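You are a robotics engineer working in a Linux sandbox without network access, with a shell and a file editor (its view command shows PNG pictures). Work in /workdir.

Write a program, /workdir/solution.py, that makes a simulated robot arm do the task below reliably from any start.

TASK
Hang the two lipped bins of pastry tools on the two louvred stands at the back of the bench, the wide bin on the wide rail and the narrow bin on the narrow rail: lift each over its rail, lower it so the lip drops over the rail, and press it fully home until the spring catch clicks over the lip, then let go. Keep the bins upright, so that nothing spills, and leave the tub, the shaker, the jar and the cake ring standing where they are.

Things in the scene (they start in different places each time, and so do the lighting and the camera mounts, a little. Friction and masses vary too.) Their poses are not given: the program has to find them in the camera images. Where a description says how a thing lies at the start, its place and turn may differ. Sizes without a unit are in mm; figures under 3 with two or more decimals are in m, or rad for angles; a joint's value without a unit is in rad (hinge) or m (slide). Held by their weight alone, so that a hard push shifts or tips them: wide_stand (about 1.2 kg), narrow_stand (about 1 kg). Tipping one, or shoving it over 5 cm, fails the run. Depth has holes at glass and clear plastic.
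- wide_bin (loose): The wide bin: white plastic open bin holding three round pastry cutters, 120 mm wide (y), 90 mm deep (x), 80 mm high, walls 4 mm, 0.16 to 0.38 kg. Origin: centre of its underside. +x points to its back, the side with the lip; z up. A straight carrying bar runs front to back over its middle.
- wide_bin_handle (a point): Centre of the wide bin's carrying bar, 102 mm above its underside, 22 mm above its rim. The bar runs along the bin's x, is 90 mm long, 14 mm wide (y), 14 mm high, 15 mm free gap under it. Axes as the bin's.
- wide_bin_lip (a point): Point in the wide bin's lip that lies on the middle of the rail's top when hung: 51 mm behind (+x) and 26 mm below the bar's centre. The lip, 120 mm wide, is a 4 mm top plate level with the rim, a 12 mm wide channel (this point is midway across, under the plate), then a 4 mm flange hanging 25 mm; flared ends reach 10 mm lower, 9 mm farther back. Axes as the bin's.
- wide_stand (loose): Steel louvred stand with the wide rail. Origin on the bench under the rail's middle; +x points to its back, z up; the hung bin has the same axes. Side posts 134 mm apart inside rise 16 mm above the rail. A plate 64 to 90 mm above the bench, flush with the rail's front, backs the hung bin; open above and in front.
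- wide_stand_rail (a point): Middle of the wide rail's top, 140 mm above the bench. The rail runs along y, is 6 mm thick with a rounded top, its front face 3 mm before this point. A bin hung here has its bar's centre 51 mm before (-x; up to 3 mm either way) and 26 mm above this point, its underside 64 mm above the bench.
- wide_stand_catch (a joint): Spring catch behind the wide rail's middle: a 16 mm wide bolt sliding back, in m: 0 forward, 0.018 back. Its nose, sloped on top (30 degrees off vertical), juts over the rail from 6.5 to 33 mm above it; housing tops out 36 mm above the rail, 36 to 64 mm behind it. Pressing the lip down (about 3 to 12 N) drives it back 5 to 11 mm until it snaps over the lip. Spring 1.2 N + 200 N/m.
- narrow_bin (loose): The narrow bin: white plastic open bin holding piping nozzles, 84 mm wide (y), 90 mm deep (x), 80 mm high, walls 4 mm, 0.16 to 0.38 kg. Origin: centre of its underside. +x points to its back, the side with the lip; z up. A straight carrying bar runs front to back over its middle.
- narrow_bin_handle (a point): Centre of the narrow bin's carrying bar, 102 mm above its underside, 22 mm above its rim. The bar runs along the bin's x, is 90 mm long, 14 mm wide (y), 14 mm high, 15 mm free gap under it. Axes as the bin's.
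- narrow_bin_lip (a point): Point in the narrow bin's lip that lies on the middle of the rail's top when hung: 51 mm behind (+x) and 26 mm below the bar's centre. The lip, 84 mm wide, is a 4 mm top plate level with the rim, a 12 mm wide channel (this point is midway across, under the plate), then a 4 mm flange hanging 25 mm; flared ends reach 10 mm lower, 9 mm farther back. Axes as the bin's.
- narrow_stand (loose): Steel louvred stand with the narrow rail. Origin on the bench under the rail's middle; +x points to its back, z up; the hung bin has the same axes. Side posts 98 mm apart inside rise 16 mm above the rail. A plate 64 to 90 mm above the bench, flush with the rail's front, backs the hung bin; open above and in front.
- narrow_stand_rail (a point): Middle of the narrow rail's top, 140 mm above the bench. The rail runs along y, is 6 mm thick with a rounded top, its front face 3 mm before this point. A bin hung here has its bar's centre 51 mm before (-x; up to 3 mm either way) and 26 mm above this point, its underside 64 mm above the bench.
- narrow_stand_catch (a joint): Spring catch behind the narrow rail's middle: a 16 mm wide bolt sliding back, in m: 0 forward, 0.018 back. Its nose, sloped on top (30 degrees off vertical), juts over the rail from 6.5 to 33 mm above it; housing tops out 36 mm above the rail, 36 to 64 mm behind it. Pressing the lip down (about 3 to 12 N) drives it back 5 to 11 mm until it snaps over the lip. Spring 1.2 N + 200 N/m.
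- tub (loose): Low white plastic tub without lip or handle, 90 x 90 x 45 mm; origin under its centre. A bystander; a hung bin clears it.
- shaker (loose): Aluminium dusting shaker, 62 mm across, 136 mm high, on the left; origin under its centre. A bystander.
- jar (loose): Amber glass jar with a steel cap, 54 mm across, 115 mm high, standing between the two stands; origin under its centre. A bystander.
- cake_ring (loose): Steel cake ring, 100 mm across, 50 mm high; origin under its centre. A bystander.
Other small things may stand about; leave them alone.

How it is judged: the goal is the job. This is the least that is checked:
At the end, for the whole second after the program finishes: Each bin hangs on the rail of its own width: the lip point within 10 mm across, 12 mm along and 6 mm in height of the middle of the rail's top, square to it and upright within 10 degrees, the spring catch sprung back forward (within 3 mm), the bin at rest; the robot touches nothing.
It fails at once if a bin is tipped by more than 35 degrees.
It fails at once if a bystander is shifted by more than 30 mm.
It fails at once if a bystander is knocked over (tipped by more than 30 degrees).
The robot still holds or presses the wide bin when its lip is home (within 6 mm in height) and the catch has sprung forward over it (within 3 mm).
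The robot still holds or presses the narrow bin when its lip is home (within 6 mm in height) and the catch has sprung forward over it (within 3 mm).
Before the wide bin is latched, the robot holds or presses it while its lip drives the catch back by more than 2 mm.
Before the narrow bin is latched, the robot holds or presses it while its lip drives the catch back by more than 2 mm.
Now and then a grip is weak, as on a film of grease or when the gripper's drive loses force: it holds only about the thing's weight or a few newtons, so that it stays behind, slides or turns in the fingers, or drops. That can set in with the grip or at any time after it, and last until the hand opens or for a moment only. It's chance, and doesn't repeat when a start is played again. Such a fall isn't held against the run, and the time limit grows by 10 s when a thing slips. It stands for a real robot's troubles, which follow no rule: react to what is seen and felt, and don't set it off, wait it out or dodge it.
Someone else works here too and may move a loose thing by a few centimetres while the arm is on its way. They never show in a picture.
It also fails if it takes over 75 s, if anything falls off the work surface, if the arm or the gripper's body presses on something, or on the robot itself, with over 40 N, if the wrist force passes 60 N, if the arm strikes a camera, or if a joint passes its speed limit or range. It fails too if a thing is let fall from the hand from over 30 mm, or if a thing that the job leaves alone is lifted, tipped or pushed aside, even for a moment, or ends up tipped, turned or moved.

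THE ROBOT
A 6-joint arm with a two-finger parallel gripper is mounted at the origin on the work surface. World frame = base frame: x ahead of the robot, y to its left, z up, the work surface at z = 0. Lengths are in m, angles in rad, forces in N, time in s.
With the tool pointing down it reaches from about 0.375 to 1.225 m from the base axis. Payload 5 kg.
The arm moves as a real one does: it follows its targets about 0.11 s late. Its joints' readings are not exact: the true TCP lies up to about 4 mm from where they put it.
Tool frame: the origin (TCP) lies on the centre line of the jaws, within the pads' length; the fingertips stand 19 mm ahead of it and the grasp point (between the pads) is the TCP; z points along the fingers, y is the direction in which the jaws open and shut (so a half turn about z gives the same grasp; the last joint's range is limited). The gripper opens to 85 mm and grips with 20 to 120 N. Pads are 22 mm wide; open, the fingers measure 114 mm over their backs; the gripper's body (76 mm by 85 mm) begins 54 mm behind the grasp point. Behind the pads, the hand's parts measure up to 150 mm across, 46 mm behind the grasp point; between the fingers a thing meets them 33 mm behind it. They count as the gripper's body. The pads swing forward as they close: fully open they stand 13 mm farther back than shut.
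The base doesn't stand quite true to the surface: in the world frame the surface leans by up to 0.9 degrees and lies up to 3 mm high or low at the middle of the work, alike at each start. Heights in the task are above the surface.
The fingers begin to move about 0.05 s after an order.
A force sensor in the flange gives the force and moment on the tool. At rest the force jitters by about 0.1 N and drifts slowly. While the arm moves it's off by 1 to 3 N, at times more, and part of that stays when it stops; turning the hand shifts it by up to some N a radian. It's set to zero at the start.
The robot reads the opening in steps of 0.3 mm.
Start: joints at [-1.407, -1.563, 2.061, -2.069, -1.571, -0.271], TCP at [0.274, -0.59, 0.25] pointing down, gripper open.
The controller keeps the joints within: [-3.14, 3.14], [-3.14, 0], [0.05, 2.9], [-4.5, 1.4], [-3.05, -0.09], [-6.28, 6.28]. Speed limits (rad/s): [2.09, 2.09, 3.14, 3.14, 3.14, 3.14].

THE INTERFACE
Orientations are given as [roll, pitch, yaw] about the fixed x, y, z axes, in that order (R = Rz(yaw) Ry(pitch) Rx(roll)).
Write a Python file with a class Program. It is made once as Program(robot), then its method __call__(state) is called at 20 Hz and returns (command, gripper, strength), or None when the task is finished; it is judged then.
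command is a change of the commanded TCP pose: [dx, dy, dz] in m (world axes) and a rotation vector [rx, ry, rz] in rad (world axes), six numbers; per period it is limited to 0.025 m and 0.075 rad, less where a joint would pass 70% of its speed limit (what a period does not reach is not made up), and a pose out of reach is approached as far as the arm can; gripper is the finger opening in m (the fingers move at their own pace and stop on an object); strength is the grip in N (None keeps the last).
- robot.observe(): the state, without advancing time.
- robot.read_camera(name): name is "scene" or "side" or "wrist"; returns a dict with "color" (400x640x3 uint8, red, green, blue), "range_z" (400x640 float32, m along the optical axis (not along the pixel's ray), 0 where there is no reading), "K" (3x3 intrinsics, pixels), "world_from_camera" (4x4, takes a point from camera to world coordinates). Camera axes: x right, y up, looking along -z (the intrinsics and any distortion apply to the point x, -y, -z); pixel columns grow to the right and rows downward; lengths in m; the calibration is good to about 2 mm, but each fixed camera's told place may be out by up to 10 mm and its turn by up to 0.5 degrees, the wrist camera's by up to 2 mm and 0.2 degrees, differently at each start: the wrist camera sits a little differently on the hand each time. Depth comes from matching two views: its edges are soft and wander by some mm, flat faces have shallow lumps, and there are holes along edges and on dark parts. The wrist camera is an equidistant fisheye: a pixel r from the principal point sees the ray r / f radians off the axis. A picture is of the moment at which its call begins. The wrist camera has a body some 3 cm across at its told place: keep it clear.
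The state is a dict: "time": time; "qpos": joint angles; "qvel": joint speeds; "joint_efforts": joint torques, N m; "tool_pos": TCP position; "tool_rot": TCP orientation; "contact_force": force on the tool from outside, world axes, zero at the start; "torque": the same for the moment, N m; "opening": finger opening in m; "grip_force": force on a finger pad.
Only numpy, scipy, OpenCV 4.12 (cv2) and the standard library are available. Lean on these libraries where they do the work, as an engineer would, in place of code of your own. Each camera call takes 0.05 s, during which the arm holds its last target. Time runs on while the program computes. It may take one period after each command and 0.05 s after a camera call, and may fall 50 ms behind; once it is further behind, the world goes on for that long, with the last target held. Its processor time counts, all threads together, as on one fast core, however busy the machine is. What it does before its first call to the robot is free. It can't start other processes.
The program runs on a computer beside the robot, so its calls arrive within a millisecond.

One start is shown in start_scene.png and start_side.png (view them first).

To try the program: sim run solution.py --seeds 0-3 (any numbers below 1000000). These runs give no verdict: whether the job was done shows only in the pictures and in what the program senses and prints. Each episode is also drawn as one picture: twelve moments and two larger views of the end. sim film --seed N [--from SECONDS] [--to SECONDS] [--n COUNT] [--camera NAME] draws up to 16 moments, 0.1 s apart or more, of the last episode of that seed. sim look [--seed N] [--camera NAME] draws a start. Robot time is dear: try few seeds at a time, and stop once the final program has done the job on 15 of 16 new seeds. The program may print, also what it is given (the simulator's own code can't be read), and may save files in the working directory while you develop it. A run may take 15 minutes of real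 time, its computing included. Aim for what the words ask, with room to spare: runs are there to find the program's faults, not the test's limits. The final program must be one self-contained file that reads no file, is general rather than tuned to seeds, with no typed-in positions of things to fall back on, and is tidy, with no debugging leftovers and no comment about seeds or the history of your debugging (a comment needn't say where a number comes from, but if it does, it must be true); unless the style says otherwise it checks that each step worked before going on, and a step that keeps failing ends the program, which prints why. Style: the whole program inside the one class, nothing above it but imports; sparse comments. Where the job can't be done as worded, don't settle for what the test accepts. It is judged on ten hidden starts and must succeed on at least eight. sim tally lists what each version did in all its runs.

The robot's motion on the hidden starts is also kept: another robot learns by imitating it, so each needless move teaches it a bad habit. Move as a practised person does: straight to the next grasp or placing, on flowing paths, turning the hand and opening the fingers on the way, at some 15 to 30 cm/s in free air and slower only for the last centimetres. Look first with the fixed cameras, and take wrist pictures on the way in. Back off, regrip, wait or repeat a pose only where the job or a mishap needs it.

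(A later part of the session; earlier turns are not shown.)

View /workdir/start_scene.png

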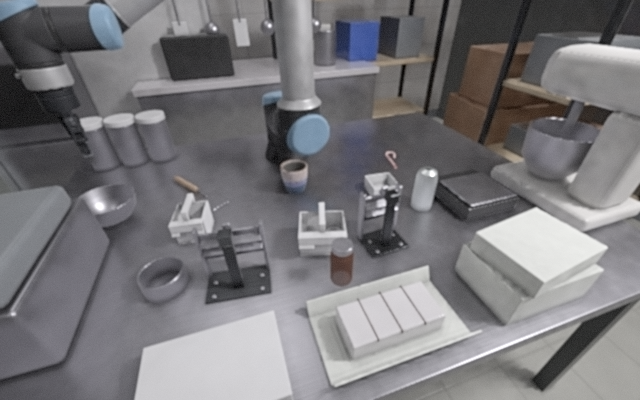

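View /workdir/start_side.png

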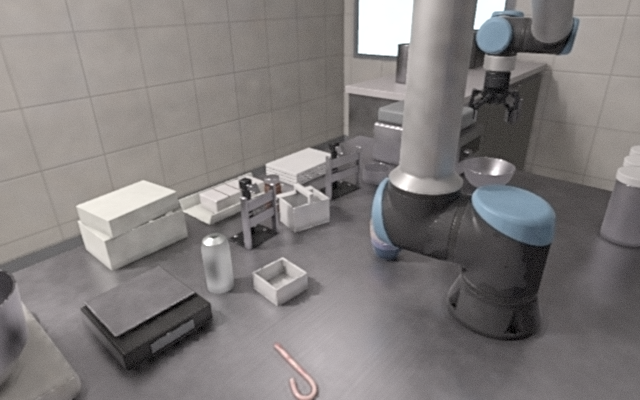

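```bash
cd /workdir; python3 - <<'E'
s=open('solution.py').read()
s=s[:s.index("    def _overview(self):")]
s=s.replace('''    CELL = 0.004
''','''    CELL = 0.004
    AREA = (np.array([0.14, -0.68]), (0.76, 1.36))
    FLIP = Rotation.from_euler("x", np.pi)
    EASE = np.hanning(9)[1:-1] / 4
    FAST, TURN_RATE, INNER_REACH = 0.27, 1.0, 0.42
    OPEN, GRIP = 0.044, 110.0
    FINGERS, FINGERTIP = (-0.02, 0.02, -0.045, 0.045), 0.019
    BAR_GRASP, HANG_X, HANG_Z, ENTRY = 0.1, -0.052, 0.064, 0.058
    SHIFT_LIMIT = 0.036
''')
s=s.replace('''        self.rays = {}
''','''        self.rays = {}
        self.clutter = None
        self.glimpses = deque(maxlen=4)
        self.state = self.hand = self.sent = self.lead = self.trail = None
        self.in_hand = None
        self.fingers = 0.085
        self.last_look = -np.inf
        self.job = self._run()

    def __call__(self, state):
        self._sense(state)
        try:
            next(self.job)
        except StopIteration:
            return None
        except self.Stop as reason:
            print(f"Stopped: {reason}")
            return None
        # The hand follows a moving average of the lead, which rounds corners and eases speed.
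        self.trail.append(self.lead)
        target = self.EASE @ np.array(self.trail)
        turn = (self._rot(target) * self._rot(self.sent).inv()).as_rotvec()
        command = self._rot(self.bench).apply([target[:3] - self.sent[:3], turn]).ravel()
        self.sent = target
        return command, self.fingers, self.GRIP

    def _sense(self, state):
        self.state = state
        upright = Rotation.from_euler("xyz", state["tool_rot"]) * self.FLIP
        self.hand = self._relative(self.bench, np.r_[state["tool_pos"], upright.as_euler("xyz")])
''')
s=s.replace("pose=None, seen=-np.inf)","pose=None, seen=-np.inf,\n                               done=False, shifted=0.0)")
s+='''    def _overview(self):
        """What stands on the bench, from both fixed cameras, levelled and brought into register."""
        views, planes = [], []
        for camera in ("scene", "side"):
            points, solid = self._cloud(camera)
            planes.append(self._bench_plane(points))
            points = self._into(planes[-1], points)
            arm = np.hypot(*points[:, :2].T) < np.where(points[:, 2] > 0.12, 0.33, 0.28)
            hand = (np.hypot(*(points - self.hand[:3])[:, :2].T) < 0.15) & (points[:, 2] > self.hand[2] - 0.045)
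            keep = (points[:, 2] > 0.018) & ~arm & ~hand
            views.append((points[keep], solid[keep]))
        scene, side = (cv2.GaussianBlur(np.minimum(self._height_map(p, *self.AREA), 0.18), (0, 0), 1)
                       for p, _ in views)
        j, i = cv2.minMaxLoc(cv2.matchTemplate(scene, side[8:-8, 8:-8], cv2.TM_CCORR))[3]
        views[1][0][:, :2] += (np.array([i, j]) - 8) * self.CELL
        points, solid = (np.concatenate(part) for part in zip(*views))
        return points, solid, np.mean(planes, axis=0)

    def _survey(self):
        """Finds the bins and stands still to be dealt with; returns the bench's plane."""
        points, solid, plane = self._overview()
        for group in (self.stands, self.bins):
            wanted = [thing for thing in group if not thing.done]
            fresh = self._without(points, [thing for thing in self.bins + self.stands if thing.done])
            options = product(*(self._search(thing, fresh, *self.AREA, count=3) for thing in wanted))
            apart = [o for o in options if len(o) == 1 or np.linalg.norm((o[0][1] - o[1][1])[:2]) > 0.08]
            for thing, (score, pose) in zip(wanted, max(apart, key=lambda o: sum(m[0] for m in o))):
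                if score < 0.25:
                    raise self.Stop(f"the {thing.name} is not seen standing upright on the bench")
                thing.pose, thing.seen = self._fit(thing, pose, fresh, noise=0.003).pose, -np.inf
        self.clutter = self._loose_points(points[solid])
        self.glimpses.clear()
        return plane

    def _without(self, points, things, margin=0.012):
        for thing in things:
            points = points[self._box_distance(self._into(thing.pose, points).T[:2], thing.outline) > margin]
        return points

    def _loose_points(self, points):
        """The top point per map cell of everything but bins and stands, less specks."""
        heights = self._height_map(points, *self.AREA)
        filled = heights > 0.018
        dense = cv2.boxFilter(filled.astype(np.uint8), -1, (5, 5), normalize=False) > 4
        i, j = np.nonzero(filled & dense)
        return self._without(np.c_[np.c_[i, j] * self.CELL + self.AREA[0], heights[i, j]], self.bins + self.stands)

    def _look(self):
        """A wrist picture without the hand and the bench."""
        self._sense(self.robot.observe())
        self.last_look = self.state["time"]
        points, solid = self._cloud("wrist")
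        heights = points[::50, 2]
        floor = np.median(np.r_[heights[np.abs(heights) < 0.015], 0])
        raised = np.flatnonzero(points[:, 2] > floor + 0.025)
        points, solid = points[raised], solid[raised]
        x, y, z = self._into(self.hand, points).T
        fingers = (np.abs(x) < 0.02) & (np.abs(y) < self.state["opening"] / 2 + 0.025) & (z > -0.026)
        keep = ~fingers & ~((np.abs(x) < 0.05) & (np.abs(y) < 0.09) & (z > 0.018))
        return SimpleNamespace(points=points[keep], solid=points[keep & solid], floor=floor)

    def _look_due(self, period=0.4):
        return self.state["time"] - self.last_look > period - 0.01

    def _track(self, thing, points, floor):
        """Updates the pose of a thing on the bench, searching round about if it has been moved."""
        def whole(fit):
            return fit.explained > 0.8 and fit.lower > 0.45 and fit.upper > 0.35

        fit = self._fit(thing, np.r_[thing.pose[:2], floor, 0, 0, thing.pose[5]], points)
        if not whole(fit) and fit.explained < 0.8:
            score, pose = self._search(thing, points[::2] - [0, 0, floor], thing.pose[:2] - 0.18, (0.36, 0.36))[0]
            if score > 0.3:
                fit = self._fit(thing, self._offset(pose, z=floor), points)
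        if whole(fit):
            thing.pose, thing.seen = fit.pose, self.last_look
        elif fit.explained > 0.8 and fit.upper > 0.7 and np.linalg.norm((fit.pose - thing.pose)[:2]) < 0.012:
            thing.pose = self._fit(thing, thing.pose, points, free=(0, 1, 2)).pose

    def _watch_thing(self, thing):
        self._feel_for_knock()
        if self._look_due() and np.linalg.norm((thing.pose - self.hand)[:2]) < 0.2:
            view = self._look()
            self._track(thing, view.points, view.floor)
            self.glimpses.append(self._loose_points(view.solid[::2]))

    def _check_hold(self, bin_, points):
        """Measures how the bin sits in the fingers; returns the points that are not the bin's."""
        fit = self._fit(bin_, self._chain(self.hand, self.in_hand), points, free=range(6))
        if fit.lower < 0.35:
            raise self.Mishap(f"the {bin_.name} slipped")
        bin_.pose, self.in_hand = fit.pose, self._relative(self.hand, fit.pose)
        return self._without(points, [bin_], 0.004)

    def _watch_carry(self, bin_, stand):
        self._feel_for_knock()
        self._feel_grip(bin_)
        near = np.linalg.norm((stand.pose - self.hand)[:2]) < 0.25
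        if self._look_due(0.4 if near else 0.8):
            view = self._look()
            rest = self._check_hold(bin_, view.points)
            if near:
                self._track(stand, rest, view.floor)
            self.glimpses.append(self._loose_points(view.solid[::2]))

    def _feel_for_knock(self):
        if np.linalg.norm(self.state["contact_force"]) > 25:
            raise self.Mishap("the hand met something")

    def _feel_grip(self, thing):
        if self.state["opening"] < 0.008:
            raise self.Mishap(f"the {thing.name} is not in the fingers")

    def _catch_travel(self, stand, points):
        """How far the catch stands back, from where the crest of its nose is."""
        x, y, z = self._into(stand.pose, points).T
        slope = (np.abs(y) < 0.005) & (z > 0.157) & (z < 0.163) & (x > 0.003) & (x < 0.033)
        return np.median(x[slope] - 0.002 - (z[slope] - 0.1465) * np.tan(np.pi / 6)) if slope.sum() > 5 else np.inf

    # Motion

    def _halt(self):
        self.lead = self.sent
        self.trail = deque([self.sent] * len(self.EASE), maxlen=len(self.EASE))

    def _step(self, goal, speed):
        """Moves the lead one period toward the goal; true on arrival."""
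        gap = goal - self.lead
        periods = max(np.linalg.norm(gap[:3]) / speed, np.linalg.norm(gap[3:]) / self.TURN_RATE) / self.DT
        self.lead = self.lead + gap / max(periods, 1)
        return periods <= 1

    def _move(self, goal, speed, watch=lambda: None):
        """Moves straight to a goal that may change on the way."""
        arrived = False
        while not arrived:
            watch()
            arrived = self._step(goal(), speed)
            yield

    def _rise(self, height, speed, watch=lambda: None):
        top = self.lead + [0, 0, height, 0, 0, 0]
        yield from self._move(lambda: top, speed, watch)

    def _settle(self, within, watch=lambda: None):
        for _ in range(16):
            if np.linalg.norm((self.lead - self.hand)[:3]) < within:
                return
            watch()
            yield

    def _obstacles(self, *ignored):
        things = [t for t in self.bins + self.stands if not any(t is i for i in ignored)]
        return np.vstack([self.clutter, *self.glimpses, *(self._out_of(t.pose, np.vstack(t.tops)) for t in things)])

    def _gaps(self, poses, outline, points):
        """Distance in plan of each point (columns) from an outline at each pose (rows)."""
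        dx, dy = (points[:, k] - poses[:, k, None] for k in (0, 1))
        cos, sin = np.cos(poses[:, 5:]), np.sin(poses[:, 5:])
        return self._box_distance((cos * dx + sin * dy, cos * dy - sin * dx), outline)

    def _safe_heights(self, poses, load, obstacles):
        outline, below = (load.outline, self.BAR_GRASP) if load else (self.FINGERS, self.FINGERTIP)
        near = np.all((obstacles[:, :2] > poses[:, :2].min(0) - 0.13)
                      & (obstacles[:, :2] < poses[:, :2].max(0) + 0.13), axis=1)
        obstacles = obstacles[near & (obstacles[:, 2] > 0.035)][::2]
        under = self._gaps(poses, outline, obstacles) < 0.035
        return (under * obstacles[:, 2]).max(axis=1, initial=0) + below + 0.025

    def _travel(self, goal, watch, load=None, ignored=(), speed=FAST):
        """Takes the taut path over whatever is in the way, to the goal or safely above it."""
        arrived = False
        while not arrived:
            watch()
            end = goal()
            length = np.linalg.norm((end - self.lead)[:2]) + 1e-9
            shares = 1 - np.arange(0, length, 0.015)[::-1] / length
            path = self.lead + shares[:, None] * (end - self.lead)
            reach = np.hypot(*path[:, :2].T)
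            bulge = path[:, :2] * np.maximum(min(self.INNER_REACH, reach[-1]) / reach - 1, 0)[:, None]
            path[:, :2] += bulge
            path[:, 2] = np.maximum(path[:, 2], self._safe_heights(path, load, self._obstacles(load, *ignored)))
            aim = path[-1].copy()
            if length > speed * self.DT:
                ahead = np.maximum(shares, min(0.005 / length, 1))
                aim[:2] += (bulge / ahead[:, None])[np.argmax(np.hypot(*bulge.T) / ahead)]
                aim[2] = self.lead[2] + np.max((path[:, 2] - self.lead[2]) / ahead)
            arrived = self._step(aim, speed)
            yield

    def _grip(self, thing, thickness):
        self.fingers = 0.0
        for _ in range(20):
            before = self.state["opening"]
            yield
            if self.state["grip_force"] > 1 and abs(self.state["opening"] - before) < 0.0005:
                break
        if abs(self.state["opening"] - thickness) > 0.005:
            raise self.Mishap(f"the fingers missed the {thing.name}")

    def _release(self):
        clear = min(self.state["opening"] + 0.01, 0.08)
        self.fingers = max(self.OPEN, clear + 0.012)
        for _ in range(15):
            yield
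            if self.state["opening"] > clear:
                return

    # The job

    def _reach(self, thing, x, z, opening):
        """Brings the open fingers down round a point of the thing, looking on the way in."""
        def above(height):
            return lambda: self._offset(thing.pose, x=x, z=z + height)

        def watch():
            self._watch_thing(thing)

        self.fingers = opening
        yield from self._travel(above(0.07), watch, ignored=[thing])
        for _ in range(30):
            yield from self._move(above(0.036), 0.2, watch)
            off = (above(0.036)() - self.sent)
            if self.state["time"] - thing.seen < 0.6 and np.linalg.norm(off[:2]) < 0.02:
                break
        else:
            raise self.Mishap(f"the {thing.name} is not where it was")
        yield from self._move(above(0), 0.12, watch)
        yield from self._settle(0.003, self._feel_for_knock)

    def _hand_at_rail(self, stand, x=0.0, z=0.0):
        """The hand's pose that puts the held bin at an offset from where it will hang."""
        place = self._offset(stand.pose, x=self.HANG_X + x, z=self.HANG_Z + z)
        return self._chain(place, self._relative(self.in_hand, np.zeros(6)))

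    def _carry(self, bin_, stand):
        def watch():
            self._watch_carry(bin_, stand)

        def entry():
            return self._hand_at_rail(stand, z=self.ENTRY + 0.012)

        def front():
            ends = np.array([self._hand_at_rail(stand, x=-0.065, z=self.ENTRY + 0.012), entry()])
            ends[0, 2] = max(ends[0, 2], *self._safe_heights(ends, bin_, self._obstacles(bin_, stand)))
            return ends[0]

        self.last_look = self.state["time"] - 0.2
        yield from self._rise(0.055, 0.2, watch)
        yield from self._travel(front, watch, bin_)
        yield from self._travel(entry, watch, bin_, [stand], speed=0.18)
        yield from self._move(lambda: self._hand_at_rail(stand, z=self.ENTRY), 0.12, watch)
        if self.state["time"] - stand.seen > 3:
            raise self.Mishap(f"the {stand.name} is not where it was")

    def _press(self, bin_, stand):
        def watch():
            self._feel_for_knock()
            self._feel_grip(bin_)

        yield from self._move(lambda: self._hand_at_rail(stand, z=0.004), 0.05, watch)
        for _ in range(30):
            self._step(self._hand_at_rail(stand, z=-0.003), 0.015)
            yield
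            if self.state["contact_force"][2] > 12:
                break
        self._halt()
        view = self._look()
        self._track(stand, self._check_hold(bin_, view.points), view.floor)
        self._catch_travel(stand, view.points)

    def _hang(self, bin_, stand):
        yield from self._reach(bin_, 0.0, self.BAR_GRASP, self.OPEN)
        yield from self._grip(bin_, 0.014)
        self.in_hand = self._relative(self.hand, bin_.pose) * [1, 0, 1, 0, 1, 0]
        yield from self._carry(bin_, stand)
        yield from self._press(bin_, stand)
        yield from self._release()
        yield from self._rise(0.05, 0.2)
        bin_.done = stand.done = True

    def _hanging_space(self, bin_):
        return self.HANG_X - 0.045, self.HANG_X + 0.045, -bin_.half, bin_.half

    def _next_pair(self):
        """The order with the least travel in which no bin stands in the other's way."""
        def cost(order):
            (bin_, stand), (other, _) = order
            stops = np.array([self.hand] + [thing.pose for pair in order for thing in pair])
            rim = self._out_of(other.pose, other.tops[0])
            gap = self._gaps(stand.pose[None], self._hanging_space(bin_), rim).min()
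            return np.hypot(*np.diff(stops[:, :2], axis=0).T).sum() + 100 * max(0.04 - gap, 0)

        pairs = [pair for pair in zip(self.bins, self.stands) if not pair[0].done]
        return min(pairs, pairs[::-1], key=cost)[0] if len(pairs) > 1 else pairs[0]

    def _run(self):
        self.bench = self._survey()
        self._sense(self.robot.observe())
        self.sent = self.hand
        self._halt()
        while not all(bin_.done for bin_ in self.bins):
            try:
                yield from self._hang(*self._next_pair())
            except self.Mishap as mishap:
                self._halt()
                for _ in range(10):
                    yield
                raise self.Stop(mishap)
        yield from self._settle(0.003)
'''
open('solution.py','w').write(s)
E
cat > devtail.py <<'E'

import pickle, time as _t, zlib
_Base=Program
class _Rec:
    def __init__(s,r): s.r=r; s.shots=[]
    def observe(s): return s.r.observe()
    def read_camera(s,n):
        st=s.r.observe(); c=s.r.read_camera(n); s.shots.append((n,st,c)); return c
def _f(p): return '[%s | %s]'%(' '.join('%.1f'%(v*1e3) for v in p[:3]),' '.join('%.1f'%np.degrees(v) for v in p[3:]))
class Program(_Base):
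    def __init__(s,r):
        s.rec=_Rec(r); s.L=[]; s.T=[]; super().__init__(s.rec)
    def log(s,m,show=False):
        m='%.2f %s'%(s.state['time'],m); s.L.append(m)
        if show: print(m)
    def _fit(s,th,pose,pts,**k):
        f=super()._fit(th,pose,pts,**k); n=len(k.get('free',range(4)))
        s.log('fit%d %s %s e%.2f l%.2f u%.2f rel %s'%(n,th.name,_f(f.pose),f.explained,f.lower,f.upper,_f(s._relative(s.hand,f.pose)))); return f
    def _search(s,th,*a,**k):
        m=super()._search(th,*a,**k); s.log('search %s %.2f %s'%(th.name,m[0][0],_f(m[0][1]))); return m
    def _catch_travel(s,st,pts):
        c=super()._catch_travel(st,pts); b=s.bins[st is s.stands[1]]
        s.log('catch %.1f lip %s inhand %s'%(c*1e3,_f(s._relative(s._offset(st.pose,z=.14),s._offset(b.pose,x=.051,z=.076))),_f(s._relative(s.hand,b.pose))),True); return c
    def __call__(s,st):
        t=_t.process_time(); err=None
        try: c=super().__call__(st)
        except Exception:
            import traceback; print(traceback.format_exc()); c=None
        g=s.job; ph=[]
        while g is not None: ph.append(g.__name__); g=g.gi_yieldfrom
        s.T.append((st,s.hand,s.sent,s.lead,''.join(ph[1:]),_t.process_time()-t))
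        if c is None:
            f='/workdir/data/r_%d.pkl'%_t.time_ns(); pickle.dump((s.L,s.T,s.rec.shots,s.bench),open(f,'wb')); print('END %.1f'%st['time'],[b.done for b in s.bins]); print(f)
        return c
E
cat > go.sh <<'E'
cat solution.py devtail.py $2 > dev.py
sim run dev.py --seeds $1 > out.txt; awk '/^seed [0-9]+:/{s=$2+0} /r_.*pkl/{print "mv",$1,"data/run" s ".pkl"}' out.txt | sh; grep -v 'r_.*pkl' out.txt
E
cat > show.py <<'E'
import pickle,sys,numpy as np
L,T,S,B=pickle.load(open(f'data/run{sys.argv[1]}.pkl','rb'));a,b,k=(map(float,sys.argv[2:5]) if len(sys.argv)>2 else (0,99,0))
o=[(float(l.split()[0])+.001,'   '+l) for l in L]
if k: o+=[(st['time'],'%.2f %s h %s yaw %.0f lag %.1f F %s op %.1f g %.0f cpu %.0f'%(st['time'],ph,(h[:3]*1e3).round(1),np.degrees(h[5]),np.linalg.norm((s-h)[:3])*1e3,st['contact_force'].round(1),st['opening']*1e3,st['grip_force'],c*1e3)) for st,h,s,l,ph,c in T[::int(k)]]
for t,l in sorted(o,key=lambda x:x[0]):
    if a<=t<=b: print(l)
E
sed -i '1a np.set_printoptions(suppress=True)' show.py
sh go.sh 0; python3 show.py 0 0 11 1
```

```text
seed 0: ran (16.37 s, 0.72 s of it while the program computed)
  peaks (forces smoothed over 0.04 s; joint_speed as a share of its limit): {'wrist_N': 14.81, 'joint_speed': 0.29}
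  printed:
    7.42 catch -2.6 lip [-1.8 0.6 -0.0 | 0.3 -1.7 -0.1] inhand [3.8 0.1 -100.5 | 0.7 -2.2 -0.1]
    14.28 catch -2.9 lip [-1.8 0.1 0.0 | 0.1 -1.4 -0.1] inhand [3.5 -0.7 -100.0 | 0.4 -1.6 -0.2]
    END 15.1 [True, True]
seed 0 drawn, picture: /workdir/pics/film_32_0.png
1 run
0.00 _hang_reach_travel h [ 269.2 -588.5  245. ] yaw -65 lag 0.4 F [0. 0. 0.] op 85.4 g 0 cpu 843
   0.00 search wide stand 0.64 [600.0 -112.0 0.0 | 0.0 0.0 -6.0]
   0.00 search narrow stand 0.66 [628.0 140.0 0.0 | 0.0 0.0 0.0]
   0.00 fit4 wide stand [596.1 -114.5 -2.6 | 0.0 0.0 -6.8] e0.87 l0.66 u0.91 rel [-295.1 492.4 -252.9 | 0.0 0.0 58.3]
   0.00 fit4 narrow stand [630.5 138.6 -2.8 | 0.0 0.0 -3.7] e0.85 l1.00 u0.86 rel [-510.2 630.2 -253.0 | 0.0 0.0 61.4]
   0.00 search wide bin 0.47 [316.0 -344.0 0.0 | 0.0 0.0 0.0]
   0.00 search narrow bin 0.50 [496.0 180.0 0.0 | 0.0 0.0 -18.0]
   0.00 fit4 wide bin [313.5 -346.3 -0.8 | 0.0 0.0 -0.6] e0.95 l0.93 u0.97 rel [-203.9 138.5 -251.1 | 0.0 0.0 64.5]
   0.00 fit4 narrow bin [500.2 179.3 -2.2 | 0.0 0.0 -18.3] e0.86 l0.91 u1.00 rel [-601.9 529.2 -252.5 | 0.0 0.0 46.8]
0.88 _hang_reach_travel h [ 269.3 -588.5  245. ] yaw -65 lag 2.3 F [0.1 0.2 0.1] op 85.4 g 0 cpu 0
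0.93 _hang_reach_travel h [ 269.3 -588.3  244.9] yaw -65 lag 6.3 F [-0.1 -0.5 -0.3] op 80.0 g 0 cpu 1
0.97 _hang_reach_travel h [ 269.4 -587.5  244.7] yaw -65 lag 12.6 F [-0.7 -1.  -0.1] op 73.2 g 0 cpu 1
1.02 _hang_reach_travel h [ 269.8 -585.3  244. ] yaw -64 lag 19.8 F [ 1.1 -0.8  0.1] op 66.4 g 0 cpu 1
1.07 _hang_reach_travel h [ 270.6 -581.   242.6] yaw -63 lag 26.3 F [-1.2 -0.8  0.7] op 59.0 g 0 cpu 1
1.12 _hang_reach_travel h [ 271.8 -574.6  240.7] yaw -61 lag 30.8 F [-1.3 -0.8  0.3] op 51.7 g 0 cpu 0
1.18 _hang_reach_travel h [ 273.4 -566.2  238.3] yaw -59 lag 33.2 F [-1.2 -2.1  0.2] op 44.9 g 0 cpu 1
1.23 _hang_reach_travel h [ 275.2 -556.5  235.5] yaw -57 lag 34.2 F [-1.3 -0.5  0.1] op 44.1 g 0 cpu 1
1.27 _hang_reach_travel h [ 277.1 -546.1  232.6] yaw -54 lag 34.6 F [-3.1 -0.5  0.1] op 44.1 g 0 cpu 0
   1.32 fit4 wide bin [315.3 -342.7 3.2 | 0.0 0.0 -0.6] e0.84 l0.77 u0.50 rel [-129.0 146.9 -227.2 | -0.0 0.9 50.4]
1.32 _hang_reach_travel h [ 279.  -535.5  229.8] yaw -51 lag 34.7 F [-4.1 -0.1 -0.5] op 44.1 g 0 cpu 29
1.43 _hang_reach_travel h [ 282.2 -517.9  225.3] yaw -46 lag 27.6 F [-3.6 -0.7 -1.6] op 44.1 g 0 cpu 0
1.48 _hang_reach_travel h [ 283.5 -510.9  223.6] yaw -44 lag 31.9 F [-4.2 -1.3  0.8] op 44.1 g 0 cpu 0
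1.52 _hang_reach_travel h [ 285.2 -502.1  221.3] yaw -42 lag 34.3 F [-5.5 -0.3  1. ] op 44.1 g 0 cpu 2
1.57 _hang_reach_travel h [ 287.  -492.1  218.3] yaw -39 lag 35.3 F [-5.6 -0.3  0.2] op 44.1 g 0 cpu 1
1.62 _hang_reach_travel h [ 289.  -481.5  215.1] yaw -37 lag 35.6 F [-5.2  0.4  1.8] op 44.1 g 0 cpu 2
1.68 _hang_reach_travel h [ 291.  -470.6  211.9] yaw -34 lag 35.7 F [-6.3 -1.7  0.1] op 44.1 g 0 cpu 0
1.73 _hang_reach_travel h [ 293.1 -459.7  208.8] yaw -31 lag 35.8 F [-5.7  0.2 -0.5] op 44.1 g 0 cpu 28
   1.73 fit4 wide bin [315.1 -342.5 2.4 | 0.0 0.0 -1.6] e0.87 l0.96 u0.86 rel [-42.6 110.3 -207.0 | -0.2 0.5 29.3]
1.82 _hang_reach_travel h [ 296.4 -441.5  203.8] yaw -26 lag 28.5 F [-7.3 -1.4  0.2] op 44.1 g 0 cpu 0
1.88 _hang_reach_travel h [ 297.9 -434.4  202. ] yaw -24 lag 32.9 F [-7.4 -3.   0.7] op 44.1 g 0 cpu 2
1.93 _hang_reach_travel h [ 299.7 -425.3  199.6] yaw -22 lag 35.6 F [-6.2 -2.   0.4] op 44.1 g 0 cpu 0
1.98 _hang_reach_travel h [ 301.7 -414.9  196.7] yaw -19 lag 37.2 F [-8.3 -3.8  0.4] op 44.1 g 0 cpu 2
2.02 _hang_reach_travel h [ 303.8 -403.9  193.5] yaw -17 lag 37.8 F [-7.7 -2.2 -0.4] op 44.1 g 0 cpu 0
2.08 _hang_reach_move h [ 305.9 -392.5  190.1] yaw -14 lag 36.8 F [-9.  -2.9 -0.1] op 44.1 g 0 cpu 0
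   2.12 fit4 wide bin [314.5 -339.1 1.6 | 0.0 0.0 -1.7] e0.97 l0.97 u0.79 rel [-2.0 42.0 -184.9 | -0.1 0.1 9.3]
2.12 _hang_reach_move h [ 308.1 -381.   186.3] yaw -11 lag 33.7 F [-10.6  -2.4   0.7] op 44.1 g 0 cpu 29
2.23 _hang_reach_move h [ 311.3 -363.   179.7] yaw -7 lag 21.6 F [-11.   -3.3   0.7] op 44.1 g 0 cpu 0
2.27 _hang_reach_move h [ 312.4 -357.3  177. ] yaw -5 lag 21.9 F [-9.4 -2.9  1.8] op 44.1 g 0 cpu 0
2.33 _hang_reach_move h [ 313.5 -351.7  172.9] yaw -4 lag 22.5 F [-9.9 -2.3  1.7] op 44.1 g 0 cpu 0
2.38 _hang_reach_move h [ 314.3 -347.2  167.4] yaw -3 lag 23.3 F [-11.2  -3.6   1.2] op 44.1 g 0 cpu 0
2.42 _hang_reach_move h [ 314.7 -344.1  160.8] yaw -2 lag 23.2 F [-10.3  -3.1   0.2] op 44.1 g 0 cpu 0
2.48 _hang_reach_move h [ 314.8 -342.1  153.5] yaw -2 lag 22.1 F [-11.   -3.3   0.2] op 44.1 g 0 cpu 0
   2.52 fit4 wide bin [314.5 -339.7 1.1 | 0.0 0.0 -1.7] e0.97 l0.92 u1.00 rel [-0.3 1.2 -144.9 | 0.0 0.0 0.1]
2.52 _hang_reach_move h [ 314.8 -340.8  146.1] yaw -2 lag 20.6 F [-11.6  -4.2   0.4] op 44.1 g 0 cpu 25
2.62 _hang_reach_move h [ 314.5 -339.4  134.5] yaw -2 lag 15.0 F [-10.3  -4.2   0.4] op 44.1 g 0 cpu 0
2.67 _hang_reach_move h [ 314.6 -339.3  130.4] yaw -2 lag 16.6 F [-10.3  -3.5   0.7] op 44.1 g 0 cpu 0
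2.73 _hang_reach_settle h [ 314.6 -339.3  125.4] yaw -2 lag 16.7 F [-10.1  -3.3  -0.6] op 44.1 g 0 cpu 0
2.77 _hang_reach_settle h [ 314.6 -339.3  119.9] yaw -2 lag 15.1 F [-9.8 -3.6 -0.9] op 44.1 g 0 cpu 0
2.83 _hang_reach_settle h [ 314.6 -339.4  114.6] yaw -2 lag 12.1 F [-10.7  -3.5   0.4] op 44.1 g 0 cpu 0
2.88 _hang_reach_settle h [ 314.5 -339.4  109.8] yaw -2 lag 8.4 F [-10.3  -4.4  -0.4] op 44.1 g 0 cpu 0
2.92 _hang_reach_settle h [ 314.5 -339.4  106. ] yaw -2 lag 4.9 F [-9.4 -4.1 -0.6] op 44.1 g 0 cpu 0
2.98 _hang_grip h [ 314.5 -339.4  103.5] yaw -2 lag 2.4 F [-10.5  -4.1  -0. ] op 44.1 g 0 cpu 0
3.02 _hang_grip h [ 314.5 -339.5  102.2] yaw -2 lag 1.1 F [-10.4  -4.2   0.6] op 44.1 g 0 cpu 0
3.08 _hang_grip h [ 314.5 -339.6  101.5] yaw -2 lag 0.4 F [-10.1  -3.7   0.1] op 38.1 g 0 cpu 0
3.12 _hang_grip h [ 314.5 -339.6  101.3] yaw -2 lag 0.2 F [-10.   -3.6  -0. ] op 30.7 g 0 cpu 0
3.17 _hang_grip h [ 314.5 -339.7  101.2] yaw -2 lag 0.1 F [-10.4  -3.9  -0. ] op 23.1 g 0 cpu 0
3.23 _hang_grip h [ 314.5 -339.7  101.1] yaw -2 lag 0.0 F [-10.   -4.2   0.2] op 15.8 g 0 cpu 0
3.27 _hang_grip h [ 314.6 -340.   101.4] yaw -2 lag 0.4 F [-10.2  -3.    3.9] op 12.0 g 107 cpu 0
3.33 _hang_carry_rise_move h [ 314.6 -339.9  101.4] yaw -2 lag 0.3 F [-10.2  -3.9   3.8] op 12.0 g 107 cpu 0
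3.38 _hang_carry_rise_move h [ 314.6 -339.9  101.4] yaw -2 lag 1.8 F [-10.   -4.9   1.8] op 12.0 g 107 cpu 0
3.42 _hang_carry_rise_move h [ 314.6 -339.8  101.4] yaw -2 lag 5.4 F [-10.3  -4.1  -2.7] op 12.0 g 107 cpu 0
3.48 _hang_carry_rise_move h [ 314.5 -339.5  102. ] yaw -2 lag 11.1 F [-10.4  -3.6  -3.5] op 12.0 g 107 cpu 0
3.52 _hang_carry_rise_move h [ 314.4 -339.3  103.9] yaw -2 lag 17.6 F [-10.   -3.7  -4.9] op 12.0 g 107 cpu 0
3.58 _hang_carry_rise_move h [ 314.4 -339.2  107.8] yaw -2 lag 23.2 F [-10.5  -4.3  -4.9] op 12.0 g 107 cpu 0
3.62 _hang_carry_travel h [ 314.3 -339.3  113.7] yaw -2 lag 26.7 F [-11.2  -4.4  -5.7] op 12.0 g 107 cpu 0
3.67 _hang_carry_travel h [ 314.4 -339.3  121.4] yaw -2 lag 28.5 F [-11.6  -4.2  -3.9] op 12.0 g 107 cpu 1
3.73 _hang_carry_travel h [ 314.5 -339.5  130.2] yaw -2 lag 29.8 F [-12.   -4.3  -3.3] op 12.0 g 107 cpu 0
3.77 _hang_carry_travel h [ 314.6 -339.5  139.5] yaw -2 lag 31.2 F [-10.4  -4.9  -2.7] op 12.0 g 107 cpu 0
3.83 _hang_carry_travel h [ 314.8 -339.2  149.1] yaw -2 lag 32.2 F [-9.7 -4.6 -3.2] op 12.0 g 107 cpu 1
3.88 _hang_carry_travel h [ 315.4 -338.5  159.1] yaw -2 lag 32.3 F [-10.1  -4.1  -2.9] op 12.0 g 107 cpu 0
   3.92 fit6 wide bin [317.2 -337.3 68.8 | 0.4 -0.4 -1.9] e0.98 l0.83 u0.41 rel [0.7 -0.4 -100.5 | 0.4 -0.5 -0.1]
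3.92 _hang_carry_travel h [ 316.6 -336.9  169.3] yaw -2 lag 31.8 F [-12.1  -4.8  -3.3] op 12.0 g 107 cpu 36
4.03 _hang_carry_travel h [ 320.6 -331.6  185.2] yaw -2 lag 26.9 F [-12.1  -4.8  -2. ] op 12.0 g 107 cpu 2
4.08 _hang_carry_travel h [ 323.4 -327.4  190. ] yaw -2 lag 33.0 F [-11.6  -6.6  -1.7] op 12.0 g 107 cpu 0
4.12 _hang_carry_travel h [ 328.  -320.7  194.4] yaw -2 lag 37.3 F [-11.8  -7.4  -2.5] op 12.0 g 107 cpu 2
4.17 _hang_carry_travel h [ 334.  -312.1  197.8] yaw -2 lag 39.8 F [-11.4  -6.6  -1.7] op 12.0 g 107 cpu 3
4.22 _hang_carry_travel h [ 340.9 -302.1  200.4] yaw -3 lag 40.9 F [-10.6  -6.3  -1.7] op 12.0 g 107 cpu 0
4.28 _hang_carry_travel h [ 348.2 -291.5  202.3] yaw -3 lag 41.4 F [-10.3  -4.7  -1.3] op 12.0 g 107 cpu 3
4.33 _hang_carry_travel h [ 355.6 -280.6  204.1] yaw -3 lag 41.5 F [-11.8  -4.2  -2.5] op 12.0 g 107 cpu 2
4.38 _hang_carry_travel h [ 363.2 -269.6  205.8] yaw -3 lag 41.6 F [-11.9  -2.6  -2.5] op 12.0 g 107 cpu 1
4.42 _hang_carry_travel h [ 370.8 -258.6  207.5] yaw -3 lag 41.6 F [-11.9  -4.1  -2.9] op 12.0 g 107 cpu 0
4.47 _hang_carry_travel h [ 378.4 -247.6  209.2] yaw -4 lag 41.6 F [-10.   -2.6  -4. ] op 12.0 g 107 cpu 2
4.53 _hang_carry_travel h [ 386.  -236.6  210.9] yaw -4 lag 41.7 F [-9.9 -2.5 -3.4] op 12.0 g 107 cpu 68
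   4.53 fit6 wide bin [386.3 -237.2 110.4 | 0.3 -0.3 -3.9] e0.98 l0.83 u0.42 rel [0.7 -0.4 -100.5 | 0.4 -0.5 -0.1]
   4.53 fit4 wide stand [596.1 -114.5 1.7 | 0.0 0.0 -6.8] e0.00 l0.00 u0.00 rel [202.1 136.2 -208.4 | 0.1 -0.2 -2.9]
   4.53 search wide stand 0.01 [520.1 -42.5 0.0 | 0.0 0.0 -84.0]
4.62 _hang_carry_travel h [ 398.2 -218.6  213.6] yaw -4 lag 33.2 F [-10.3  -5.4  -2.8] op 12.0 g 107 cpu 0
4.67 _hang_carry_travel h [ 403.3 -211.1  214.7] yaw -4 lag 37.6 F [-11.5  -6.5  -3.2] op 12.0 g 107 cpu 1
4.72 _hang_carry_travel h [ 409.6 -202.   216. ] yaw -5 lag 40.0 F [-10.7  -4.7  -2.8] op 12.0 g 107 cpu 3
4.78 _hang_carry_travel h [ 416.7 -191.9  217.6] yaw -5 lag 41.0 F [-11.7  -5.6  -2.3] op 12.0 g 107 cpu 1
4.83 _hang_carry_travel h [ 424.1 -181.3  219.3] yaw -5 lag 41.5 F [-10.3  -4.   -3.9] op 12.0 g 107 cpu 2
4.88 _hang_carry_travel h [ 431.6 -170.4  220.9] yaw -5 lag 41.6 F [-10.4  -5.   -2.8] op 12.0 g 107 cpu 0
   4.92 fit6 wide bin [439.0 -160.5 122.2 | 0.0 -0.1 -5.5] e0.98 l0.84 u0.42 rel [0.6 -0.6 -100.4 | 0.3 -0.4 -0.1]
   4.92 fit4 wide stand [590.3 -101.7 1.2 | 0.0 0.0 -5.9] e0.98 l0.96 u0.00 rel [146.4 72.7 -220.2 | 0.3 -0.3 -0.5]
4.92 _hang_carry_travel h [ 439.1 -159.4  222.6] yaw -5 lag 41.4 F [-10.   -3.6  -1.8] op 12.0 g 107 cpu 37
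5.03 _hang_carry_travel h [ 451.4 -141.5  225.4] yaw -6 lag 31.5 F [-10.3  -4.4  -3. ] op 12.0 g 107 cpu 2
5.08 _hang_carry_travel h [ 456.4 -134.1  226.4] yaw -6 lag 32.6 F [-11.1  -5.6  -4.4] op 12.0 g 107 cpu 0
5.12 _hang_carry_travel h [ 462.4 -125.7  227.7] yaw -6 lag 30.2 F [-12.9  -3.8  -3.8] op 12.0 g 107 cpu 2
5.17 _hang_carry_travel h [ 468.8 -117.5  229. ] yaw -6 lag 26.6 F [-11.   -4.8  -3.4] op 12.0 g 107 cpu 0
5.22 _hang_carry_travel h [ 475.5 -110.7  230. ] yaw -6 lag 24.5 F [-9.2 -3.1 -2.5] op 12.0 g 107 cpu 0
5.28 _hang_carry_travel h [ 482.4 -106.1  230.8] yaw -7 lag 24.8 F [-10.8  -2.9  -2.7] op 12.0 g 107 cpu 1
5.33 _hang_carry_travel h [ 489.8 -103.7  231.3] yaw -7 lag 25.9 F [-11.1  -2.1  -3.7] op 12.0 g 107 cpu 42
   5.33 fit6 wide bin [489.8 -104.7 130.6 | 0.1 -0.2 -6.5] e0.98 l0.83 u0.41 rel [0.8 -0.5 -100.6 | 0.3 -0.6 0.1]
   5.33 fit4 wide stand [589.6 -101.5 0.9 | 0.0 0.0 -6.1] e0.97 l1.00 u0.57 rel [100.5 14.8 -229.6 | 0.3 -0.4 0.5]
5.42 _hang_carry_travel h [ 503.  -102.9  231.7] yaw -7 lag 20.6 F [-11.2  -3.   -2.8] op 12.0 g 107 cpu 0
5.47 _hang_carry_move h [ 508.6 -103.   231.6] yaw -7 lag 21.5 F [-11.7  -3.3  -2.6] op 12.0 g 107 cpu 0
5.53 _hang_carry_move h [ 515.4 -103.1  231.8] yaw -7 lag 19.4 F [-10.7  -4.3  -1.8] op 12.0 g 107 cpu 0
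5.58 _hang_carry_move h [ 522.3 -102.7  232.2] yaw -7 lag 15.6 F [-10.2  -3.9  -2.1] op 12.0 g 107 cpu 0
5.62 _hang_press_move h [ 528.3 -101.4  232.4] yaw -6 lag 11.7 F [-9.9 -3.4 -2.1] op 12.0 g 107 cpu 0
5.67 _hang_press_move h [532.7 -99.6 232. ] yaw -6 lag 9.2 F [-8.3 -3.5 -1.2] op 12.0 g 107 cpu 0
5.72 _hang_press_move h [535.5 -97.8 230.8] yaw -6 lag 8.5 F [-8.6 -3.9 -1.1] op 12.0 g 107 cpu 0
5.78 _hang_press_move h [537.  -96.4 228.7] yaw -6 lag 8.1 F [-9.6 -3.6 -1.5] op 12.0 g 107 cpu 0
5.83 _hang_press_move h [537.6 -95.5 226.2] yaw -6 lag 7.7 F [-9.7 -3.6 -2.1] op 12.0 g 107 cpu 1
5.88 _hang_press_move h [537.9 -95.1 223.5] yaw -6 lag 7.4 F [-9.7 -3.9 -1.8] op 12.0 g 107 cpu 0
5.92 _hang_press_move h [538.  -94.9 220.9] yaw -6 lag 7.3 F [-9.4 -3.4 -1.4] op 12.0 g 107 cpu 0
5.97 _hang_press_move h [538.  -94.8 218.4] yaw -6 lag 7.4 F [-9.8 -3.7 -1.5] op 12.0 g 107 cpu 0
6.03 _hang_press_move h [538.1 -94.8 216. ] yaw -6 lag 7.4 F [-10.   -2.8  -1.6] op 12.0 g 107 cpu 0
6.08 _hang_press_move h [538.1 -94.8 213.5] yaw -6 lag 7.5 F [-10.1  -2.8  -1.9] op 12.0 g 107 cpu 0
6.12 _hang_press_move h [538.1 -94.8 211. ] yaw -6 lag 7.5 F [-10.2  -3.   -2.1] op 12.0 g 107 cpu 0
6.17 _hang_press_move h [538.1 -94.8 208.5] yaw -6 lag 7.5 F [-11.8  -3.3  -0.2] op 12.0 g 107 cpu 0
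6.22 _hang_press_move h [538.  -94.8 206. ] yaw -6 lag 7.5 F [-12.1  -4.1  -0.9] op 12.0 g 107 cpu 0
6.28 _hang_press_move h [538.  -94.8 203.5] yaw -6 lag 7.5 F [-12.4  -3.1  -0.5] op 12.0 g 107 cpu 0
6.33 _hang_press_move h [538.  -94.8 201.1] yaw -6 lag 7.5 F [-12.7  -3.6   0.6] op 12.0 g 107 cpu 0
6.38 _hang_press_move h [538.  -94.8 198.6] yaw -6 lag 7.5 F [-11.8  -3.   -0.5] op 12.0 g 107 cpu 0
6.42 _hang_press_move h [538.  -94.8 196.1] yaw -6 lag 7.5 F [-12.6  -3.2  -1.9] op 12.0 g 107 cpu 0
6.47 _hang_press_move h [537.9 -94.8 193.5] yaw -6 lag 7.4 F [-12.7  -2.6  -1.3] op 12.0 g 107 cpu 1
6.53 _hang_press_move h [537.9 -94.7 190.9] yaw -6 lag 7.4 F [-12.5  -3.8  -2.1] op 12.0 g 107 cpu 0
6.58 _hang_press_move h [537.9 -94.7 188.4] yaw -6 lag 7.4 F [-11.1  -3.2  -1.1] op 12.0 g 107 cpu 0
6.62 _hang_press_move h [538.2 -94.8 186.2] yaw -6 lag 7.6 F [-8.5 -3.3  2.6] op 12.0 g 108 cpu 0
6.67 _hang_press_move h [538.6 -95.  184.1] yaw -6 lag 8.0 F [-6.1 -3.6  4.1] op 12.0 g 108 cpu 0
6.72 _hang_press h [538.6 -95.  181.6] yaw -6 lag 7.9 F [-9.  -3.6 -0.5] op 12.0 g 107 cpu 1
6.78 _hang_press h [538.3 -94.9 178.9] yaw -6 lag 7.1 F [-8.7 -3.9 -1.4] op 12.0 g 107 cpu 1
6.83 _hang_press h [538.3 -94.9 176.4] yaw -6 lag 6.2 F [-7.5 -3.6 -1. ] op 12.0 g 107 cpu 0
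6.88 _hang_press h [538.3 -94.9 174.2] yaw -6 lag 5.2 F [-7.8 -3.7 -0.6] op 12.0 g 107 cpu 0
6.92 _hang_press h [538.3 -94.9 172.2] yaw -6 lag 4.1 F [-8.4 -3.  -0.7] op 12.0 g 107 cpu 0
6.97 _hang_press h [538.3 -94.9 170.6] yaw -6 lag 3.3 F [-8.1 -3.4 -0.9] op 12.0 g 107 cpu 0
7.03 _hang_press h [538.3 -94.9 169.3] yaw -6 lag 2.8 F [-7.9 -3.8 -1.5] op 12.0 g 107 cpu 0
7.08 _hang_press h [538.3 -94.9 168.3] yaw -6 lag 2.5 F [-8.1 -3.5 -0.9] op 12.0 g 107 cpu 0
7.12 _hang_press h [538.3 -94.8 167.4] yaw -6 lag 2.4 F [-10.   -3.3  -1.7] op 12.0 g 107 cpu 0
7.17 _hang_press h [538.2 -94.8 166.6] yaw -6 lag 2.2 F [-8.9 -2.9 -1.9] op 12.0 g 107 cpu 0
7.22 _hang_press h [538.2 -94.8 165.8] yaw -6 lag 2.1 F [-8.7 -3.2 -1.5] op 12.0 g 107 cpu 0
7.28 _hang_press h [538.2 -94.9 165.1] yaw -6 lag 2.0 F [-10.8  -3.    3.2] op 12.0 g 108 cpu 0
7.33 _hang_press h [538.4 -94.9 164.6] yaw -6 lag 1.8 F [-11.2  -2.7   7.9] op 12.0 g 109 cpu 0
7.38 _hang_press h [538.6 -95.  164.3] yaw -6 lag 1.7 F [-11.7  -2.6  10.8] op 12.0 g 109 cpu 0
   7.42 fit6 wide bin [541.6 -96.0 63.5 | 0.3 -1.7 -6.2] e0.74 l0.82 u0.41 rel [3.8 0.1 -100.5 | 0.7 -2.2 -0.1]
   7.42 fit4 wide stand [591.8 -102.4 1.0 | 0.0 0.0 -6.4] e0.97 l0.43 u0.94 rel [54.9 -0.5 -162.5 | 0.4 -0.5 -0.3]
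   7.42 fit3 wide stand [591.8 -102.5 1.0 | 0.0 0.0 -6.1] e0.97 l0.43 u0.94 rel [54.9 -0.6 -162.5 | 0.4 -0.5 0.1]
   7.42 catch -2.6 lip [-1.8 0.6 -0.0 | 0.3 -1.7 -0.1] inhand [3.8 0.1 -100.5 | 0.7 -2.2 -0.1]
7.42 _hang_release h [538.8 -95.1 164. ] yaw -6 lag 1.5 F [-13.2  -2.4  13. ] op 12.0 g 110 cpu 46
7.53 _hang_release h [539.  -95.2 163.7] yaw -6 lag 1.4 F [-13.2  -2.2  15.3] op 12.0 g 110 cpu 0
7.58 _hang_release h [538.7 -95.1 163.3] yaw -6 lag 0.9 F [-9.7 -3.  -0.1] op 18.0 g 0 cpu 0
7.62 _hang_rise_move h [538.3 -94.9 162.8] yaw -6 lag 0.2 F [-10.1  -3.   -0.4] op 25.3 g 0 cpu 0
7.67 _hang_rise_move h [538.2 -94.9 162.7] yaw -6 lag 1.9 F [-9.9 -3.1  0.4] op 32.9 g 0 cpu 0
7.72 _hang_rise_move h [538.2 -94.8 162.8] yaw -6 lag 5.5 F [-10.1  -3.2  -0.1] op 40.3 g 0 cpu 0
7.78 _hang_rise_move h [538.1 -94.8 163.6] yaw -6 lag 11.0 F [-9.8 -2.9 -0.6] op 43.8 g 0 cpu 0
7.83 _hang_rise_move h [538.1 -94.8 165.6] yaw -6 lag 17.4 F [-9.8 -2.9 -1.6] op 44.1 g 0 cpu 0
7.88 _hang_reach_travel h [538.  -94.7 169.4] yaw -6 lag 23.1 F [-9.8 -2.3 -1.2] op 44.1 g 0 cpu 0
7.92 _hang_reach_travel h [538.  -94.7 175.4] yaw -6 lag 26.6 F [-10.4  -1.9  -0.3] op 44.1 g 0 cpu 0
7.97 _hang_reach_travel h [538.  -94.6 183.1] yaw -6 lag 27.4 F [-10.9  -4.   -1.2] op 44.1 g 0 cpu 0
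8.03 _hang_reach_travel h [538.1 -93.7 191.9] yaw -6 lag 26.9 F [-9.9 -4.2 -1.3] op 44.1 g 0 cpu 0
8.07 _hang_reach_travel h [537.9 -91.3 200.5] yaw -6 lag 28.0 F [-9.6 -3.6  0.1] op 44.1 g 0 cpu 0
8.12 _hang_reach_travel h [537.4 -86.6 207.9] yaw -7 lag 31.6 F [-10.7  -5.1   1.6] op 44.1 g 0 cpu 1
8.18 _hang_reach_travel h [536.5 -79.1 213.3] yaw -7 lag 35.8 F [-10.6  -4.2   1.5] op 44.1 g 0 cpu 0
8.22 _hang_reach_travel h [535.2 -69.2 216.6] yaw -7 lag 38.9 F [-10.2  -4.1   2.3] op 44.1 g 0 cpu 0
8.28 _hang_reach_travel h [533.6 -57.5 218. ] yaw -8 lag 40.5 F [-9.  -4.   0.7] op 44.1 g 0 cpu 0
8.32 _hang_reach_travel h [531.8 -44.8 218.1] yaw -8 lag 41.1 F [-9.5 -6.2  1.6] op 44.1 g 0 cpu 0
8.38 _hang_reach_travel h [529.9 -31.8 217.5] yaw -9 lag 41.4 F [-10.2  -5.    0.3] op 44.1 g 0 cpu 0
8.43 _hang_reach_travel h [528.  -18.6 216.2] yaw -10 lag 41.5 F [-9.7 -4.   1.4] op 44.1 g 0 cpu 34
   8.43 fit4 narrow bin [486.9 194.7 1.2 | 0.0 0.0 -15.5] e0.92 l0.91 u0.98 rel [-74.3 204.6 -214.6 | 0.3 -0.4 -6.0]
8.53 _hang_reach_travel h [524.7   2.8 213. ] yaw -10 lag 33.0 F [-10.   -2.5  -0.4] op 44.1 g 0 cpu 1
8.57 _hang_reach_travel h [523.7  11.6 211.4] yaw -11 lag 37.5 F [-8.8 -5.1 -0.8] op 44.1 g 0 cpu 0
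8.62 _hang_reach_travel h [522.2  22.3 209.2] yaw -11 lag 39.8 F [-9.  -6.  -0.8] op 44.1 g 0 cpu 1
8.68 _hang_reach_travel h [520.3  34.4 206.7] yaw -12 lag 40.8 F [-8.6 -4.5 -1. ] op 44.1 g 0 cpu 1
8.72 _hang_reach_travel h [518.1  47.  204.4] yaw -12 lag 41.2 F [-7.4 -3.   1.2] op 44.1 g 0 cpu 2
8.78 _hang_reach_travel h [515.7  59.9 202.3] yaw -13 lag 41.4 F [-6.1 -3.2  0.1] op 44.1 g 0 cpu 1
   8.82 fit4 narrow bin [486.2 194.2 0.3 | 0.0 0.0 -15.5] e0.97 l0.89 u0.86 rel [-52.6 112.8 -199.8 | 0.2 -0.2 -2.6]
8.82 _hang_reach_travel h [513.2  72.9 200.2] yaw -13 lag 41.5 F [-9.  -2.4 -2. ] op 44.1 g 0 cpu 32
8.93 _hang_reach_travel h [508.5  93.9 196.3] yaw -13 lag 33.1 F [-10.   -3.7   1.2] op 44.1 g 0 cpu 0
8.97 _hang_reach_travel h [506.9 102.6 194.5] yaw -14 lag 37.6 F [-8.7 -5.6  2. ] op 44.1 g 0 cpu 1
9.03 _hang_reach_travel h [504.7 113.2 192. ] yaw -14 lag 40.0 F [-8.8 -4.   1.8] op 44.1 g 0 cpu 0
9.07 _hang_reach_travel h [502.2 125.  189. ] yaw -14 lag 40.7 F [-9. -4.  1.] op 44.1 g 0 cpu 1
9.12 _hang_reach_move h [499.4 137.4 185.9] yaw -14 lag 39.7 F [-8.4 -3.   1.4] op 44.1 g 0 cpu 0
9.18 _hang_reach_move h [496.6 149.9 182.9] yaw -15 lag 36.5 F [-9.  -2.8  0.2] op 44.1 g 0 cpu 0
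   9.22 fit4 narrow bin [485.5 193.5 -0.5 | 0.0 0.0 -15.6] e0.99 l0.96 u0.61 rel [-16.0 28.5 -180.3 | 0.0 -0.1 -0.8]
9.22 _hang_reach_move h [493.9 161.9 179.9] yaw -15 lag 31.7 F [-9.7 -2.2 -1. ] op 44.1 g 0 cpu 26
9.32 _hang_reach_move h [489.7 179.1 174. ] yaw -15 lag 20.4 F [-8.5 -1.6  0.6] op 44.1 g 0 cpu 0
9.38 _hang_reach_move h [488.7 184.3 170.9] yaw -15 lag 22.1 F [-8.8 -2.   1.9] op 44.1 g 0 cpu 0
9.43 _hang_reach_move h [487.8 188.6 165.9] yaw -15 lag 23.5 F [-8.8 -1.1  2.9] op 44.1 g 0 cpu 0
9.47 _hang_reach_move h [487.  191.4 159.1] yaw -15 lag 23.4 F [-8.5 -2.   1.8] op 44.1 g 0 cpu 0
9.53 _hang_reach_move h [486.5 192.8 151.6] yaw -15 lag 22.2 F [-8.8 -1.3  0.1] op 44.1 g 0 cpu 0
9.57 _hang_reach_move h [486.1 193.4 144. ] yaw -16 lag 20.6 F [-8.2 -2.  -0.1] op 44.1 g 0 cpu 0
   9.62 fit4 narrow bin [485.7 192.9 -0.8 | 0.0 0.0 -15.7] e0.96 l0.88 u1.00 rel [0.1 -0.7 -137.7 | 0.0 -0.0 -0.2]
9.62 _hang_reach_move h [485.8 193.6 136.9] yaw -16 lag 19.4 F [-7.  -1.9  1. ] op 44.1 g 0 cpu 30
9.72 _hang_reach_move h [485.4 193.5 126.2] yaw -16 lag 14.5 F [-9.3 -2.1 -0.4] op 44.1 g 0 cpu 0
9.78 _hang_reach_settle h [485.5 193.5 122.2] yaw -16 lag 15.6 F [-8.8 -2.   1.2] op 44.1 g 0 cpu 0
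9.82 _hang_reach_settle h [485.7 193.5 117.4] yaw -16 lag 14.6 F [-7.9 -2.   0.5] op 44.1 g 0 cpu 0
9.88 _hang_reach_settle h [485.7 193.4 112.3] yaw -16 lag 11.9 F [-9.2 -1.8  0.3] op 44.1 g 0 cpu 0
9.93 _hang_reach_settle h [485.6 193.3 107.7] yaw -16 lag 8.2 F [-8.5 -1.7 -0.7] op 44.1 g 0 cpu 0
9.97 _hang_reach_settle h [485.5 193.1 104. ] yaw -16 lag 4.8 F [-10.   -1.8  -0.4] op 44.1 g 0 cpu 0
10.03 _hang_grip h [485.5 193.  101.6] yaw -16 lag 2.4 F [-9.  -1.2 -1.5] op 44.1 g 0 cpu 0
10.07 _hang_grip h [485.5 192.9 100.2] yaw -16 lag 1.0 F [-9.1 -1.6  0.2] op 44.1 g 0 cpu 0
10.12 _hang_grip h [485.5 192.9  99.5] yaw -16 lag 0.4 F [-8.5 -1.4 -0.1] op 38.1 g 0 cpu 0
10.18 _hang_grip h [485.6 192.9  99.3] yaw -16 lag 0.1 F [-8.4 -1.8  0.5] op 30.7 g 0 cpu 0
10.22 _hang_grip h [485.6 192.9  99.2] yaw -16 lag 0.0 F [-8.8 -1.6  0.7] op 23.1 g 0 cpu 0
10.28 _hang_grip h [485.7 192.9  99.2] yaw -16 lag 0.0 F [-8.1  1.   2.7] op 15.8 g 2 cpu 0
10.32 _hang_grip h [485.9 192.9  99.4] yaw -16 lag 0.3 F [-8.4 -1.   2.9] op 12.2 g 107 cpu 0
10.38 _hang_carry_rise_move h [485.9 192.9  99.3] yaw -16 lag 0.3 F [-8.  -1.4  2.9] op 12.2 g 107 cpu 1
10.43 _hang_carry_rise_move h [485.9 192.9  99.3] yaw -16 lag 1.8 F [-7.5 -1.8  1.7] op 12.2 g 107 cpu 1
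10.47 _hang_carry_rise_move h [485.7 192.9  99.4] yaw -16 lag 5.5 F [-8.3 -2.3 -1.9] op 12.2 g 107 cpu 0
10.53 _hang_carry_rise_move h [485.5 192.9 100. ] yaw -16 lag 11.1 F [-8.8 -2.2 -3.3] op 12.2 g 107 cpu 0
   10.57 fit6 narrow bin [485.3 191.6 1.8 | 0.1 -0.0 -15.7] e0.98 l0.81 u0.41 rel [0.5 -1.2 -100.2 | 0.1 -0.1 0.0]
   10.57 fit4 narrow stand [630.5 138.6 -0.7 | 0.0 0.0 -3.7] e0.00 l0.00 u0.00 rel [154.6 -12.9 -102.4 | 0.0 -0.1 12.0]
   10.57 search narrow stand 0.00 [666.5 110.6 0.0 | 0.0 0.0 78.0]
10.57 _hang_carry_rise_move h [485.3 192.9 101.9] yaw -16 lag 17.6 F [-9.1 -2.4 -3.7] op 12.2 g 107 cpu 63
10.68 _hang_carry_rise_move h [485.5 192.9 108.9] yaw -16 lag 20.1 F [-8.1 -2.5 -3.2] op 12.2 g 107 cpu 0
10.72 _hang_carry_travel h [485.3 192.9 113.2] yaw -16 lag 25.2 F [-8.5 -2.8 -4.7] op 12.2 g 107 cpu 1
10.78 _hang_carry_travel h [485.2 192.9 120. ] yaw -16 lag 27.9 F [-10.   -3.   -3.7] op 12.2 g 107 cpu 1
10.82 _hang_carry_travel h [485.4 192.8 128.4] yaw -16 lag 29.5 F [-9.2 -3.6 -4. ] op 12.2 g 107 cpu 2
10.88 _hang_carry_travel h [485.6 192.6 137.5] yaw -16 lag 31.4 F [-9.4 -2.6 -3.5] op 12.2 g 107 cpu 3
10.93 _hang_carry_travel h [486.1 192.1 147. ] yaw -15 lag 34.1 F [-8.6 -3.  -4.3] op 12.2 g 107 cpu 0
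   10.97 fit6 narrow bin [486.8 189.7 57.1 | 0.1 0.0 -15.3] e0.98 l0.82 u0.42 rel [0.5 -1.1 -100.1 | 0.1 -0.0 -0.1]
   10.97 fit4 narrow stand [618.6 144.4 -0.9 | 0.0 0.0 -0.7] e0.87 l0.18 u0.00 rel [139.6 -10.4 -157.9 | 0.0 -0.1 14.5]
10.97 _hang_carry_travel h [486.7 191.  157.1] yaw -15 lag 37.1 F [-9.  -2.5 -3.5] op 12.2 g 107 cpu 45
```

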